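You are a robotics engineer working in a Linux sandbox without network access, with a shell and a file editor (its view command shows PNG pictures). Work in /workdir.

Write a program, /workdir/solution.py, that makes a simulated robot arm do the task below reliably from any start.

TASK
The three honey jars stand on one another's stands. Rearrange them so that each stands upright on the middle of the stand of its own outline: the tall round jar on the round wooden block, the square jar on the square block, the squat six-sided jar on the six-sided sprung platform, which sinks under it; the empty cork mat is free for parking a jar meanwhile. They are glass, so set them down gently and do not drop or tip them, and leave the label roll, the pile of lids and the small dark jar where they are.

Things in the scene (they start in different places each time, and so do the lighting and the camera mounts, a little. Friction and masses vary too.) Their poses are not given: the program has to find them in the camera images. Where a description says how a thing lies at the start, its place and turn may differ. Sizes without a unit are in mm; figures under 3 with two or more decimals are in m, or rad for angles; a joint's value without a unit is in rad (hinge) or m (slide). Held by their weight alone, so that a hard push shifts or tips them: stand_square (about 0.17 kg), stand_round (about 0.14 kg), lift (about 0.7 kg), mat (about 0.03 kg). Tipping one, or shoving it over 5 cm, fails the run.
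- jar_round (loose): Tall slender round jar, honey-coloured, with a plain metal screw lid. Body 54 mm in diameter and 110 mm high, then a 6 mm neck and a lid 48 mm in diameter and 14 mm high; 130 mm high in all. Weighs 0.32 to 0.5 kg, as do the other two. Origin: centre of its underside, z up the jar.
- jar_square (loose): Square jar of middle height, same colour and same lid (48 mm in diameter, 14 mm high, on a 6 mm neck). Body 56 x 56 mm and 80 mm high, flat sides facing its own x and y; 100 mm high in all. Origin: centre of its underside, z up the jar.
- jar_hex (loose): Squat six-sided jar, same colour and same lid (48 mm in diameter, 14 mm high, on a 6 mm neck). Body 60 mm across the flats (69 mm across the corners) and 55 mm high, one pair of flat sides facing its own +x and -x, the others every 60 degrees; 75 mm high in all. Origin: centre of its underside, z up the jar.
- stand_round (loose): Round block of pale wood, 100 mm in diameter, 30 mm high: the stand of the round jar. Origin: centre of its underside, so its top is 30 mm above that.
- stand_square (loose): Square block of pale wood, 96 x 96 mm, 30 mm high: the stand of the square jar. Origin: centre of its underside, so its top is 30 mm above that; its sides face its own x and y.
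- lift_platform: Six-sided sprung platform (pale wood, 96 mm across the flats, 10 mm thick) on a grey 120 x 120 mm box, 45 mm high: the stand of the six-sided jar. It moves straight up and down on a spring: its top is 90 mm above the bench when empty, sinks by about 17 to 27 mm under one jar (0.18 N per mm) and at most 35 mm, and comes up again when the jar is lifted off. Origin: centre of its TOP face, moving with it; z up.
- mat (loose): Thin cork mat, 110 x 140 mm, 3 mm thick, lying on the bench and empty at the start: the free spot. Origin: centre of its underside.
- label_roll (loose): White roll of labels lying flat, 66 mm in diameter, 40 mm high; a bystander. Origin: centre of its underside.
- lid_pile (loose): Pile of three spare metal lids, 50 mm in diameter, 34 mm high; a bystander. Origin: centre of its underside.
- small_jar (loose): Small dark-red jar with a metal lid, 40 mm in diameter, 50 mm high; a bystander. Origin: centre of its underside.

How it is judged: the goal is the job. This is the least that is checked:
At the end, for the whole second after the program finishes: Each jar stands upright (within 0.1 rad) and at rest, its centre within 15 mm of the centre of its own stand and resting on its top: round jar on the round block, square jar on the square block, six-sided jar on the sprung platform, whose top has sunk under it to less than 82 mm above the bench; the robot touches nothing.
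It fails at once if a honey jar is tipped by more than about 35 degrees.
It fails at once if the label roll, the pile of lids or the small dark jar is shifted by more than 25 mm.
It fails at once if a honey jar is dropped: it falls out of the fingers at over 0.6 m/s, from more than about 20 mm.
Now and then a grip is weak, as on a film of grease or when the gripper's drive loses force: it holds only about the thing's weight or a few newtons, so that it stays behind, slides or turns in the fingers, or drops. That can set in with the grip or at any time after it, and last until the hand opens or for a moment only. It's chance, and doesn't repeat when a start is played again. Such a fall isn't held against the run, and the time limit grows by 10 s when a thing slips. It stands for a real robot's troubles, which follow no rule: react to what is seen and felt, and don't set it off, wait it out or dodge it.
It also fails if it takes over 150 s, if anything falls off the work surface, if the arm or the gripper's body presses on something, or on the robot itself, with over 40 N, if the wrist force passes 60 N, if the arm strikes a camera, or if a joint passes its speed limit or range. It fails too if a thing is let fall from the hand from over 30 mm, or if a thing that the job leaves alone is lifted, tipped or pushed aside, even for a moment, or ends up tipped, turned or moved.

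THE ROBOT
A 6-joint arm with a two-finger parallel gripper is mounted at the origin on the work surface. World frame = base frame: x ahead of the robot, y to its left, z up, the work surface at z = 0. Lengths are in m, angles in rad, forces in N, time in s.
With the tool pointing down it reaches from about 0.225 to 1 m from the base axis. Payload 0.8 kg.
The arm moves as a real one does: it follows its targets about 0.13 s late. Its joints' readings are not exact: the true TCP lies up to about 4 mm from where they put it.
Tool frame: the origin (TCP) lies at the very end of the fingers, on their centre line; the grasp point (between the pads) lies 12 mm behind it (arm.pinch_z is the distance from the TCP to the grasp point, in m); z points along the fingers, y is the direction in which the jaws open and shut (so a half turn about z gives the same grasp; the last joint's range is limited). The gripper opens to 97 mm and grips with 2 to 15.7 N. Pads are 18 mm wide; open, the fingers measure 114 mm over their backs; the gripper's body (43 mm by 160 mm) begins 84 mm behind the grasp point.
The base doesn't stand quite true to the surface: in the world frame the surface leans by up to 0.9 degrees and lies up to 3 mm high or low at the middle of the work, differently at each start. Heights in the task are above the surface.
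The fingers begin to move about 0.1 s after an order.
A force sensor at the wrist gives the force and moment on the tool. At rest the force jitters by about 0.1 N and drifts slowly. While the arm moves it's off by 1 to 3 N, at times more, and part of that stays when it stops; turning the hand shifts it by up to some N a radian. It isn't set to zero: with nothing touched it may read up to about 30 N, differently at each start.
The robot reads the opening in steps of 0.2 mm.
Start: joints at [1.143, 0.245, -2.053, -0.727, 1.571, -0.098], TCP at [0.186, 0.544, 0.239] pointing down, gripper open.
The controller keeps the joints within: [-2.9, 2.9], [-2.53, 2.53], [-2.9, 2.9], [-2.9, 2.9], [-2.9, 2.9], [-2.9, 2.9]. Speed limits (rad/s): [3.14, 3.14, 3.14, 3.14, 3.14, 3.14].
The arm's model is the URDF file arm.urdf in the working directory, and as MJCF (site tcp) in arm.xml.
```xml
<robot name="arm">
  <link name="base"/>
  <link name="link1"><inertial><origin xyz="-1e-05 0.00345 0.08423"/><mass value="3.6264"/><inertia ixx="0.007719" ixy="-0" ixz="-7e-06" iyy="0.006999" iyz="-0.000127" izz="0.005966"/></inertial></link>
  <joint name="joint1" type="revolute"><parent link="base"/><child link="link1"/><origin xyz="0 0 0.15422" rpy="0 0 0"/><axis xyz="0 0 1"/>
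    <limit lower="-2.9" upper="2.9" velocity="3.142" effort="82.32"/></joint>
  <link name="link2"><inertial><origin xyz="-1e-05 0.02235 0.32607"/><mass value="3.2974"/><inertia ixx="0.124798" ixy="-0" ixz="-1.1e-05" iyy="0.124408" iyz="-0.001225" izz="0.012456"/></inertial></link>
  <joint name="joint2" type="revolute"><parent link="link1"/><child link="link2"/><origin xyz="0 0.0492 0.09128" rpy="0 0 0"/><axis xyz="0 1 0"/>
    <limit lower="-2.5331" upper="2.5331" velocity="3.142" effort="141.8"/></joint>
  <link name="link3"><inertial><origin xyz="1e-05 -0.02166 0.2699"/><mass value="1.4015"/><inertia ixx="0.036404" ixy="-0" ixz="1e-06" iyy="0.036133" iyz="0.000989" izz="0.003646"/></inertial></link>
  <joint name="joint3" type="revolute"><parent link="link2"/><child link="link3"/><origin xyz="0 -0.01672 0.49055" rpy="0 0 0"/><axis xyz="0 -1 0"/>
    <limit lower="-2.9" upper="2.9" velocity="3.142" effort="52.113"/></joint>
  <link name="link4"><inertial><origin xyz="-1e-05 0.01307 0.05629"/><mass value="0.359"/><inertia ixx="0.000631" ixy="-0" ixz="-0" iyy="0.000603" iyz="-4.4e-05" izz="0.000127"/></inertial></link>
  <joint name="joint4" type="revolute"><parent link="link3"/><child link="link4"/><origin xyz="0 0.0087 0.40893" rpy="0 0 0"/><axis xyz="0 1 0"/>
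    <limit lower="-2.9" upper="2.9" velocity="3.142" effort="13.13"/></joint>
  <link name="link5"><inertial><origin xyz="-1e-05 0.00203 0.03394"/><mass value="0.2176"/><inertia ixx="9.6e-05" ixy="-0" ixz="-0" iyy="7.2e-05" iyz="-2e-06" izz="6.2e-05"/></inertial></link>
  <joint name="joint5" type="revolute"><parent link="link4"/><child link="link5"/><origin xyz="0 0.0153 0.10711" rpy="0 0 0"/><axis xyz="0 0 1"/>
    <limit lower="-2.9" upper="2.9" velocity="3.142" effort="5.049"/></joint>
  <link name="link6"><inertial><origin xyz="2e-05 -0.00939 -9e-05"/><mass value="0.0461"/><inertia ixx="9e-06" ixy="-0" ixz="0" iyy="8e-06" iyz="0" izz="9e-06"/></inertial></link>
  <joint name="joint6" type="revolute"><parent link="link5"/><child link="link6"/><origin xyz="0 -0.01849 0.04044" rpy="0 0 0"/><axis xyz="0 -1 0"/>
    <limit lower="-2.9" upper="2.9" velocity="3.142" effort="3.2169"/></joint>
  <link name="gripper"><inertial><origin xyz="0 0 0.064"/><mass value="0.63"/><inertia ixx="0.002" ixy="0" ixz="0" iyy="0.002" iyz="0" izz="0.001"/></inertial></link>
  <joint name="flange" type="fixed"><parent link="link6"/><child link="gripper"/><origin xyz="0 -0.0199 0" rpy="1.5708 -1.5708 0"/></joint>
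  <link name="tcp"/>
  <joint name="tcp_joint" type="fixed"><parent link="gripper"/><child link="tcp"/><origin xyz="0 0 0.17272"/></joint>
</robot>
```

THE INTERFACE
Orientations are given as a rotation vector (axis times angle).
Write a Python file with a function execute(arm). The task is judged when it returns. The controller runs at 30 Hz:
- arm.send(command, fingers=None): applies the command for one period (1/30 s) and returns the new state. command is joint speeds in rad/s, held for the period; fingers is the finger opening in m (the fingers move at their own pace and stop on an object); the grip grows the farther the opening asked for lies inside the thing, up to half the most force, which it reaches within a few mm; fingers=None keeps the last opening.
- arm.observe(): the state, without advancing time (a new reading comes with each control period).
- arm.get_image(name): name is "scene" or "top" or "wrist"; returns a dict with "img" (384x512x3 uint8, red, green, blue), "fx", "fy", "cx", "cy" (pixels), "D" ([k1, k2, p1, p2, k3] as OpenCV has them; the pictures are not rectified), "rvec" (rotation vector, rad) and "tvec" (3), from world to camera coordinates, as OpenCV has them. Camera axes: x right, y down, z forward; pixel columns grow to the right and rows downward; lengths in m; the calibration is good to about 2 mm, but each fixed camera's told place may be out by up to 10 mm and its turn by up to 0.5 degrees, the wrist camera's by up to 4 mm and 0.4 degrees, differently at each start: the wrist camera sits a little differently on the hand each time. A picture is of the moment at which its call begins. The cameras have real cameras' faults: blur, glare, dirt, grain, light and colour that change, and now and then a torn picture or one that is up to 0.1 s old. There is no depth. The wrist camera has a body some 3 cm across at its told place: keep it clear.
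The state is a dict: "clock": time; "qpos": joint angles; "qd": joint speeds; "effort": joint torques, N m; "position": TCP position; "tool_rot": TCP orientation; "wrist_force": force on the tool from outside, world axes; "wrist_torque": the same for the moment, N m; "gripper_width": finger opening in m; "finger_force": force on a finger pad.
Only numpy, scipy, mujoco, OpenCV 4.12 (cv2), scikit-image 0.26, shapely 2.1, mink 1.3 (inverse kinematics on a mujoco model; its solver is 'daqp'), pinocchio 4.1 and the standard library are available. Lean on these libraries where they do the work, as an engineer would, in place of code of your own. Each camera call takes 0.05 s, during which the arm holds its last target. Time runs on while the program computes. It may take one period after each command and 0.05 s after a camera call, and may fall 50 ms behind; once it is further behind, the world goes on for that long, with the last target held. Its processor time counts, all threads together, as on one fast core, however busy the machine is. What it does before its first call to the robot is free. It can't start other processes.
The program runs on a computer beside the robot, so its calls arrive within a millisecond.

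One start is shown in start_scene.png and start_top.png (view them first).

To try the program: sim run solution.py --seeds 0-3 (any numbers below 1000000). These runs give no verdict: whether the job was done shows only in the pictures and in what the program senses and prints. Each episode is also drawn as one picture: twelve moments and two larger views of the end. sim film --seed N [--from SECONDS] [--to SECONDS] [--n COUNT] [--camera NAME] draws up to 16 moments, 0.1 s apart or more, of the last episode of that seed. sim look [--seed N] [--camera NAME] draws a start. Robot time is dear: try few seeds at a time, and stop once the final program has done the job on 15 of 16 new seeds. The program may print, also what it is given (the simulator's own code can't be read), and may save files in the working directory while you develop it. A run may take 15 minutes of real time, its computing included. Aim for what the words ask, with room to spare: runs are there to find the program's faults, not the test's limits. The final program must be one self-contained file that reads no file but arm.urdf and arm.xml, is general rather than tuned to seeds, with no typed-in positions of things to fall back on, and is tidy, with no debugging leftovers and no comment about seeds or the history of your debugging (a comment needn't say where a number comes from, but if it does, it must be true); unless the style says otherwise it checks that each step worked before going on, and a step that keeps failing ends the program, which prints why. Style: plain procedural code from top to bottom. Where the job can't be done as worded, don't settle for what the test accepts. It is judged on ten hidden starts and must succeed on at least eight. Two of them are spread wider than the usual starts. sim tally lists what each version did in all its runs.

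View /workdir/start_scene.png

View /workdir/start_top.png

```bash
cd /workdir; ls -la; cat arm.xml; sim --help; nproc; python -V
```

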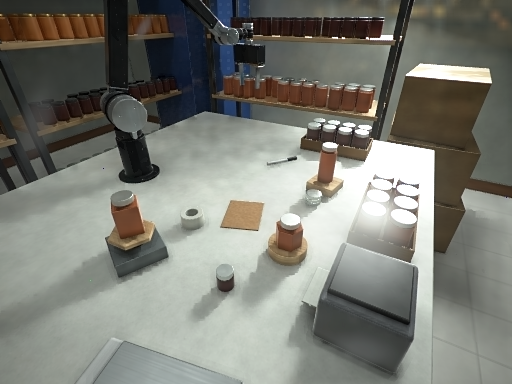

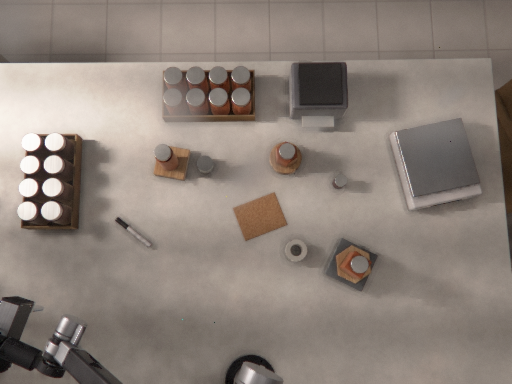

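```text
total 500
drwxr-xr-x  3 agent agent   4096 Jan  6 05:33 .
drwxr-xr-x 23 root  root    4096 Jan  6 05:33 ..
-rw-r--r--  1 agent agent   3025 Jan  1  1970 arm.urdf
-rw-r--r--  1 agent agent   2066 Jan  1  1970 arm.xml
drwxr-xr-x  2 agent agent   4096 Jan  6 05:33 pics
-rw-r--r--  1 agent agent 232827 Jan  1  1970 start_scene.png
-rw-r--r--  1 agent agent 253982 Jan  1  1970 start_top.png
<mujoco model="arm">
  <compiler angle="radian" eulerseq="XYZ"/>
  <worldbody>
    <body name="link1" pos="0 0 0.15422" euler="0 0 0">
      <joint name="joint1" axis="0 0 1" range="-2.9 2.9" armature="1.65"/>
      <inertial pos="-1e-05 0.00345 0.08423" mass="3.6264" fullinertia="0.007719 0.006999 0.005966 -0 -7e-06 -0.000127"/>
      <body name="link2" pos="0 0.0492 0.09128" euler="0 0 0">
        <joint name="joint2" axis="0 1 0" range="-2.5331 2.5331" armature="4.02"/>
        <inertial pos="-1e-05 0.02235 0.32607" mass="3.2974" fullinertia="0.124798 0.124408 0.012456 -0 -1.1e-05 -0.001225"/>
        <body name="link3" pos="0 -0.01672 0.49055" euler="0 0 0">
          <joint name="joint3" axis="0 -1 0" range="-2.9 2.9" armature="0.861"/>
          <inertial pos="1e-05 -0.02166 0.2699" mass="1.4015" fullinertia="0.036404 0.036133 0.003646 -0 1e-06 0.000989"/>
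          <body name="link4" pos="0 0.0087 0.40893" euler="0 0 0">
            <joint name="joint4" axis="0 1 0" range="-2.9 2.9" armature="0.103"/>
            <inertial pos="-1e-05 0.01307 0.05629" mass="0.359" fullinertia="0.000631 0.000603 0.000127 -0 -0 -4.4e-05"/>
            <body name="link5" pos="0 0.0153 0.10711" euler="0 0 0">
              <joint name="joint5" axis="0 0 1" range="-2.9 2.9" armature="0.012"/>
              <inertial pos="-1e-05 0.00203 0.03394" mass="0.2176" fullinertia="9.6e-05 7.2e-05 6.2e-05 -0 -0 -2e-06"/>
              <body name="link6" pos="0 -0.01849 0.04044" euler="0 0 0">
                <joint name="joint6" axis="0 -1 0" range="-2.9 2.9" armature="0.00462"/>
                <inertial pos="2e-05 -0.00939 -9e-05" mass="0.0461" fullinertia="9e-06 8e-06 9e-06 -0 0 0"/>
                <body name="gripper" pos="0 -0.0199 0" euler="1.5708 -1.5708 0">
                  <inertial pos="0 0 0.064" mass="0.63" diaginertia="0.002 0.002 0.001"/>
                  <site name="tcp" pos="0 0 0.17272"/>
                </body>
              </body>
            </body>
          </body>
        </body>
      </body>
    </body>
  </worldbody>
</mujoco>usage: sim [-h] {run,look,film,tally} ...

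positional arguments:
  {run,look,film,tally}

options:
  -h, --help            show this help message and exit
4
Python 3.13.15
```

```bash
cd /workdir; for c in run look film tally; do sim $c --help; done; ls pics; for s in 1 2 3 4 5 6; do sim look --seed $s; done; ls pics
```

```text
usage: sim run [-h] [--seeds SEEDS] [--film] program

positional arguments:
  program

options:
  -h, --help     show this help message and exit
  --seeds SEEDS
  --film
usage: sim look [-h] [--seed SEED] [--camera CAMERA]

options:
  -h, --help       show this help message and exit
  --seed SEED
  --camera CAMERA
usage: sim film [-h] [--seed SEED] [--from START] [--to STOP] [--n N]
                [--camera CAMERA]

options:
  -h, --help       show this help message and exit
  --seed SEED
  --from START
  --to STOP
  --n N
  --camera CAMERA
usage: sim tally [-h] [program]

positional arguments:
  program

options:
  -h, --help  show this help message and exit
picture: /workdir/pics/look_1.png
picture: /workdir/pics/look_2.png
picture: /workdir/pics/look_3.png
picture: /workdir/pics/look_4.png
picture: /workdir/pics/look_5.png
picture: /workdir/pics/look_6.png
look_1.png
look_2.png
look_3.png
look_4.png
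look_5.png
look_6.png
```

```bash
cd /workdir; python -c "
import cv2,numpy as np
ims=[cv2.imread(f'pics/look_{i}.png') for i in range(1,7)]
print(ims[0].shape)
cv2.imwrite('/tmp/m.png',np.vstack([np.hstack(ims[:3]),np.hstack(ims[3:])]))
"; for s in 1 2 3 4 5 6 7 8 9 10 11 12; do sim look --seed $s --camera top; done; ls pics
```

View /tmp/m.png

```text
(384, 512, 3)
picture: /workdir/pics/look_7.png
picture: /workdir/pics/look_8.png
picture: /workdir/pics/look_9.png
picture: /workdir/pics/look_10.png
picture: /workdir/pics/look_11.png
picture: /workdir/pics/look_12.png
picture: /workdir/pics/look_13.png
picture: /workdir/pics/look_14.png
picture: /workdir/pics/look_15.png
picture: /workdir/pics/look_16.png
picture: /workdir/pics/look_17.png
picture: /workdir/pics/look_18.png
look_1.png
look_10.png
look_11.png
look_12.png
look_13.png
look_14.png
look_15.png
look_16.png
look_17.png
look_18.png
look_2.png
look_3.png
look_4.png
look_5.png
look_6.png
look_7.png
look_8.png
look_9.png
```

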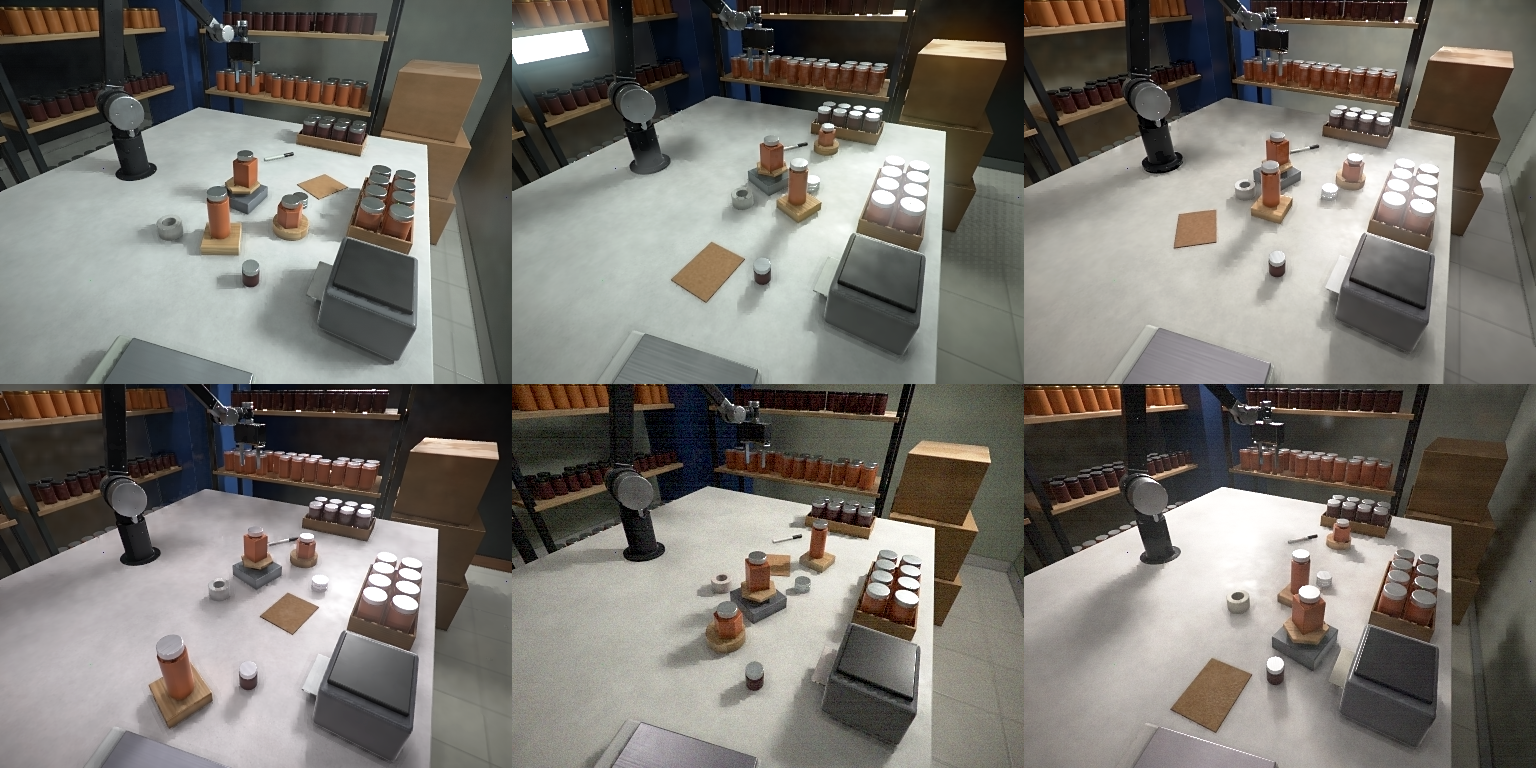

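```bash
cd /workdir; python -c "
import cv2,numpy as np
ims=[cv2.imread(f'pics/look_{i}.png') for i in range(7,19)]
cv2.imwrite('/tmp/m.png',np.vstack([np.hstack(ims[3*i:3*i+3]) for i in range(4)]))
"
```

View /tmp/m.png

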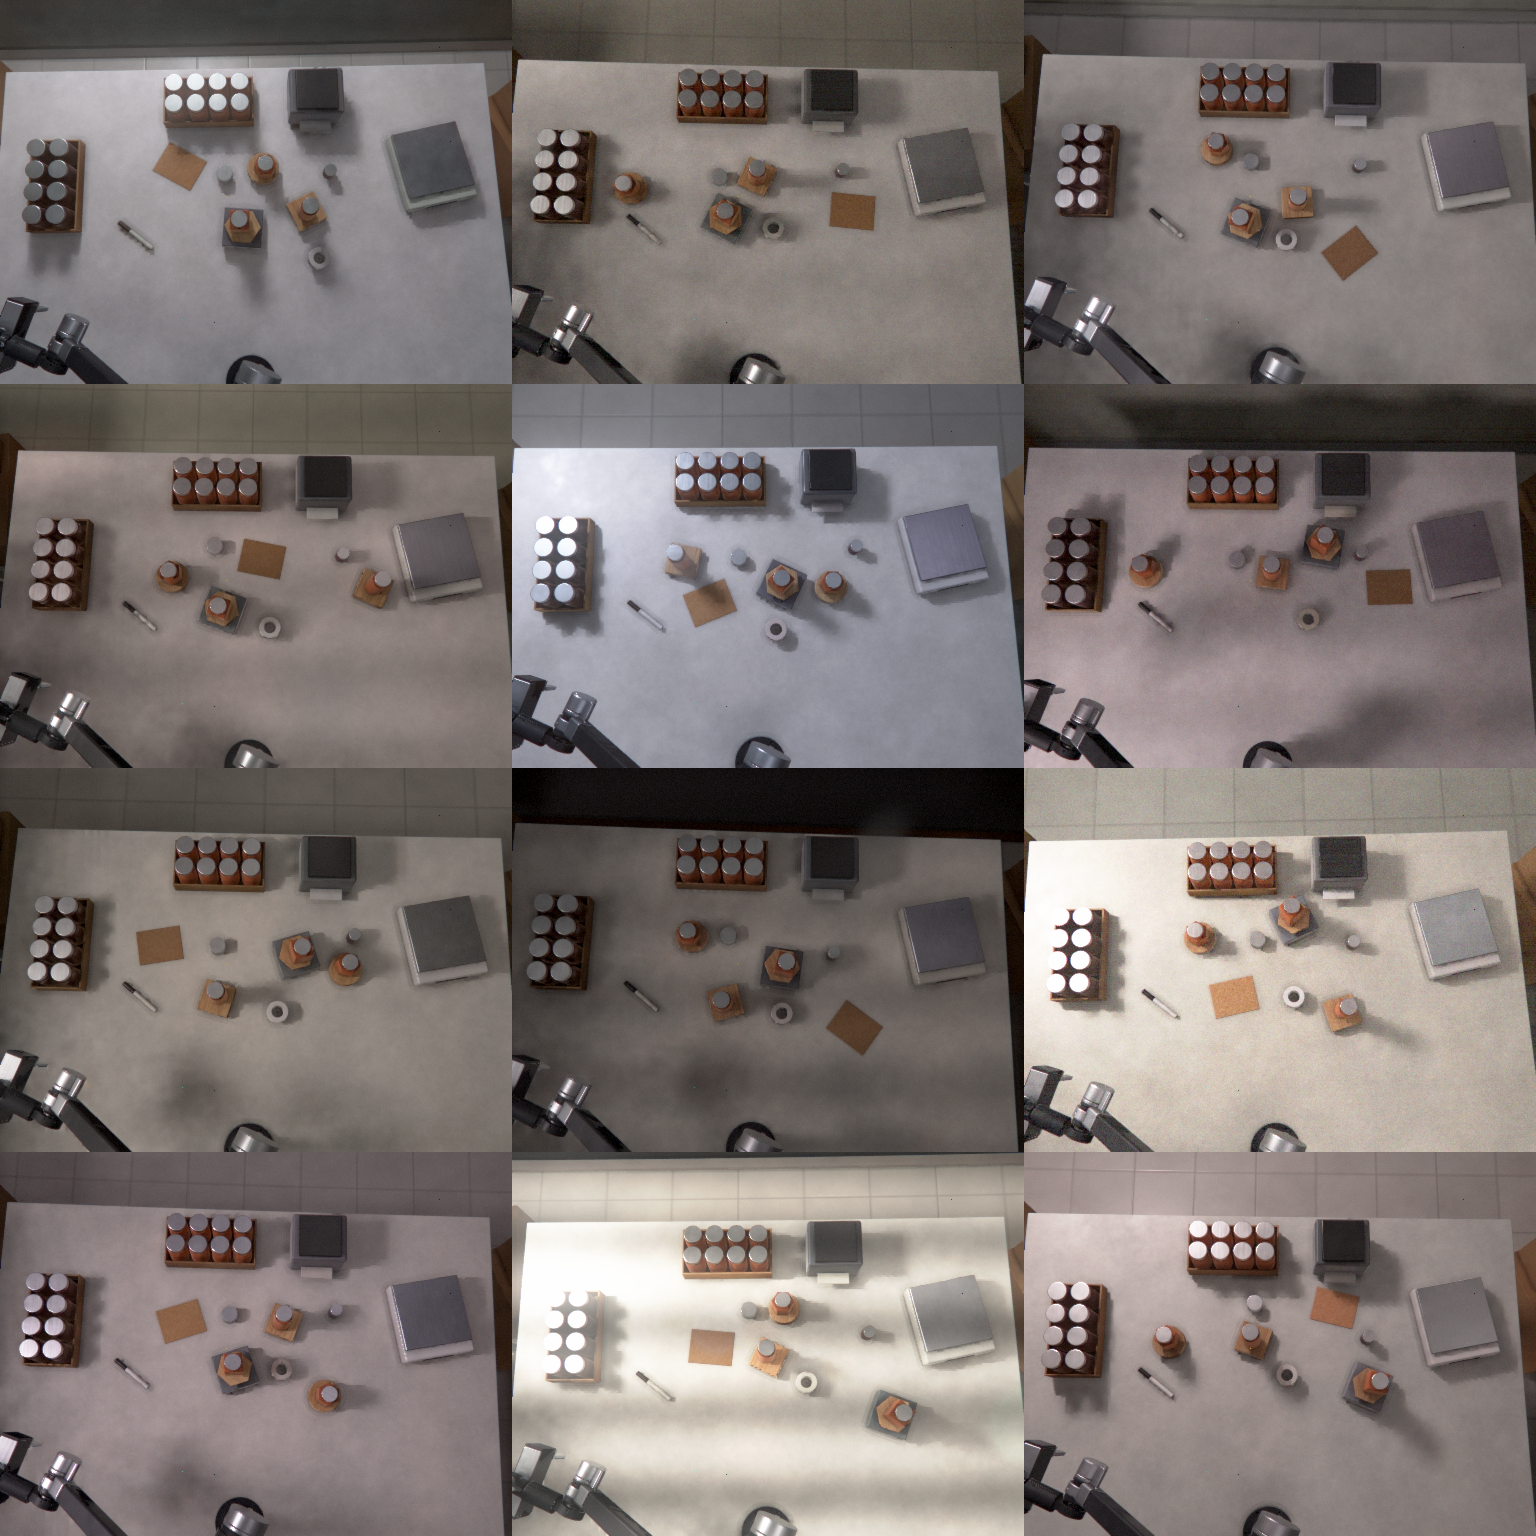

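```bash
mkdir -p /workdir/data; cd /workdir; cat > probe.py <<'E'
import numpy as np, mujoco, cv2, pickle, time
from scipy.spatial.transform import Rotation as Rot
np.set_printoptions(precision=4,suppress=True,linewidth=160)
M=mujoco.MjModel.from_xml_path('arm.xml');Dt=mujoco.MjData(M)
def fk(q):
    Dt.qpos[:]=q;mujoco.mj_kinematics(M,Dt);mujoco.mj_comPos(M,Dt)
    return Dt.site_xpos[0].copy(),Dt.site_xmat[0].reshape(3,3).copy()
def ik(p,R,q):
    q=q.copy();J=np.zeros((6,6))
    for i in range(30):
        pp,RR=fk(q);e=np.r_[p-pp,Rot.from_matrix(R@RR.T).as_rotvec()]
        if np.abs(e).max()<1e-6:break
        mujoco.mj_jacSite(M,Dt,J[:3],J[3:],0);q+=np.linalg.solve(J,e)
    return q
def down(y): return Rot.from_euler('z',y).as_matrix()@np.diag([1,-1,-1.])
def execute(arm):
    s=arm.observe();print(s,arm.pinch_z)
    out=[];log=[]
    def snap(n):
        im=arm.get_image(n);out.append((n,im,arm.observe()));return im
    for n in ['top','scene','wrist']:
        im=snap(n);R=Rot.from_rotvec(im['rvec']).as_matrix();c=-R.T@im['tvec']
        print(n,{k:v for k,v in im.items() if k!='img'},c)
    q=np.array(s['qpos']);p,Rt=fk(q);print('cam in tool',Rt.T@(c-p),Rt.T@R.T,'Rt',Rt)
    yaw=np.arctan2(Rt[1,0],Rt[0,0]);print(yaw)
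    for P,Y in [((.5,.2,.33),yaw-.8),((.5,0,.33),yaw-1.2),((.5,-.2,.33),yaw-1.6)]:
        p0,_=fk(q);y0=yaw if not log else yl
        n=50
        for i in range(1,n+16):
            t=min(i/n,1);u=t**3*(10-15*t+6*t*t)
            qn=ik(p0+u*(np.array(P)-p0),down(y0+u*(Y-y0)),q)
            s=arm.send((qn-q)*30);q=qn;log.append((q,s))
        yl=Y;print(q,s['qpos']-q,s['wrist_force']);snap('wrist')
    pickle.dump((out,log),open('data/p%d.pkl'%(out[0][1]['img'].sum()%100000),'wb'))
E
sim run probe.py --seeds 1; ls data pics
```

```text
seed 1: ran (8.1 s)
  peaks (forces smoothed over 0.04 s; joint_speed as a share of its limit): {'wrist_N': 0.68, 'joint_speed': 0.33}
  printed:
    {'clock': 0.0, 'qpos': array([ 1.1426,  0.2458, -2.0532, -0.7262,  1.5708, -0.0984]), 'qd': array([-0.0006,  0.0007, -0.0027,  0.0006,  0.0037,  0.0022]), 'effort': array([ -0.1038, -13.3982,  10.1354,  -1.5555,   0.0519,   0.0622]), 'position': array([0.186 , 0.5435, 0.2377]), 'tool_rot': array([ 2.5551,  1.8261, -0.0028]), 'wrist_force': array([ 0.8129, -5.1344, -2.3352]), 'wrist_torque': array([-0.0535,  0.0214, -0.0589]), 'finger_force': 0.0, 'gripper_width': 0.096512} 0.0115
    top {'fx': 488.0, 'fy': 488.0, 'cx': 255.58, 'cy': 200.78, 'D': array([0.0198, 0.    , 0.    , 0.    , 0.    ]), 'rvec': array([ 2.1081, -2.1516,  0.1765]), 'tvec': array([0.0014, 0.5281, 1.4592])} [ 0.2727 -0.0146  1.5276]
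    scene {'fx': 278.93333333333334, 'fy': 278.93333333333334, 'cx': 255.76666666666668, 'cy': 191.76666666666668, 'D': array([0., 0., 0., 0., 0.]), 'rvec': array([ 2.0941,  0.4966, -0.2757]), 'tvec': array([-0.4597, -0.0798,  1.0719])} [ 0.8378 -0.6371  0.5088]
    wrist {'fx': 345.92, 'fy': 345.76, 'cx': 256.3, 'cy': 191.82, 'D': array([-0.028 ,  0.0185,  0.    ,  0.    ,  0.    ]), 'rvec': array([-2.8121,  0.4676,  0.0691]), 'tvec': array([0.0069, 0.5119, 0.5623])} [0.2047 0.62   0.3898]
    cam in tool [ 0.0781 -0.0071 -0.1522] [[ 0.0003 -0.9577 -0.2879]
     [ 1.      0.0002  0.0004]
     [-0.0003 -0.2879  0.9577]] Rt [[ 0.3238  0.9461 -0.0009]
     [ 0.9461 -0.3238 -0.0018]
     [-0.002  -0.0002 -1.    ]]
    1.2410076000397832
    [ 0.2754  0.0573 -2.0082 -0.4947  1.5708 -0.1656] [ 0.0009 -0.0009  0.0003 -0.0009  0.      0.0002] [ 0.5493 -5.0578 -2.2643]
    [-0.1132 -0.021  -2.0884 -0.4966  1.5708 -0.1542] [ 0.0003 -0.0006  0.0007 -0.0006  0.     -0.    ] [ 0.247  -4.9352 -2.4459]
    [-0.4856  0.0573 -2.0082 -0.4947  1.5708 -0.1266] [ 0.0003 -0.0007  0.0006 -0.0009  0.      0.    ] [ 0.0896 -4.8199 -2.3256]
seed 1 drawn, picture: /workdir/pics/film_1_1.png
1 run
data:
p10131.pkl

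pics:
film_1_1.png
look_1.png
look_10.png
look_11.png
look_12.png
look_13.png
look_14.png
look_15.png
look_16.png
look_17.png
look_18.png
look_2.png
look_3.png
look_4.png
look_5.png
look_6.png
look_7.png
look_8.png
look_9.png
```

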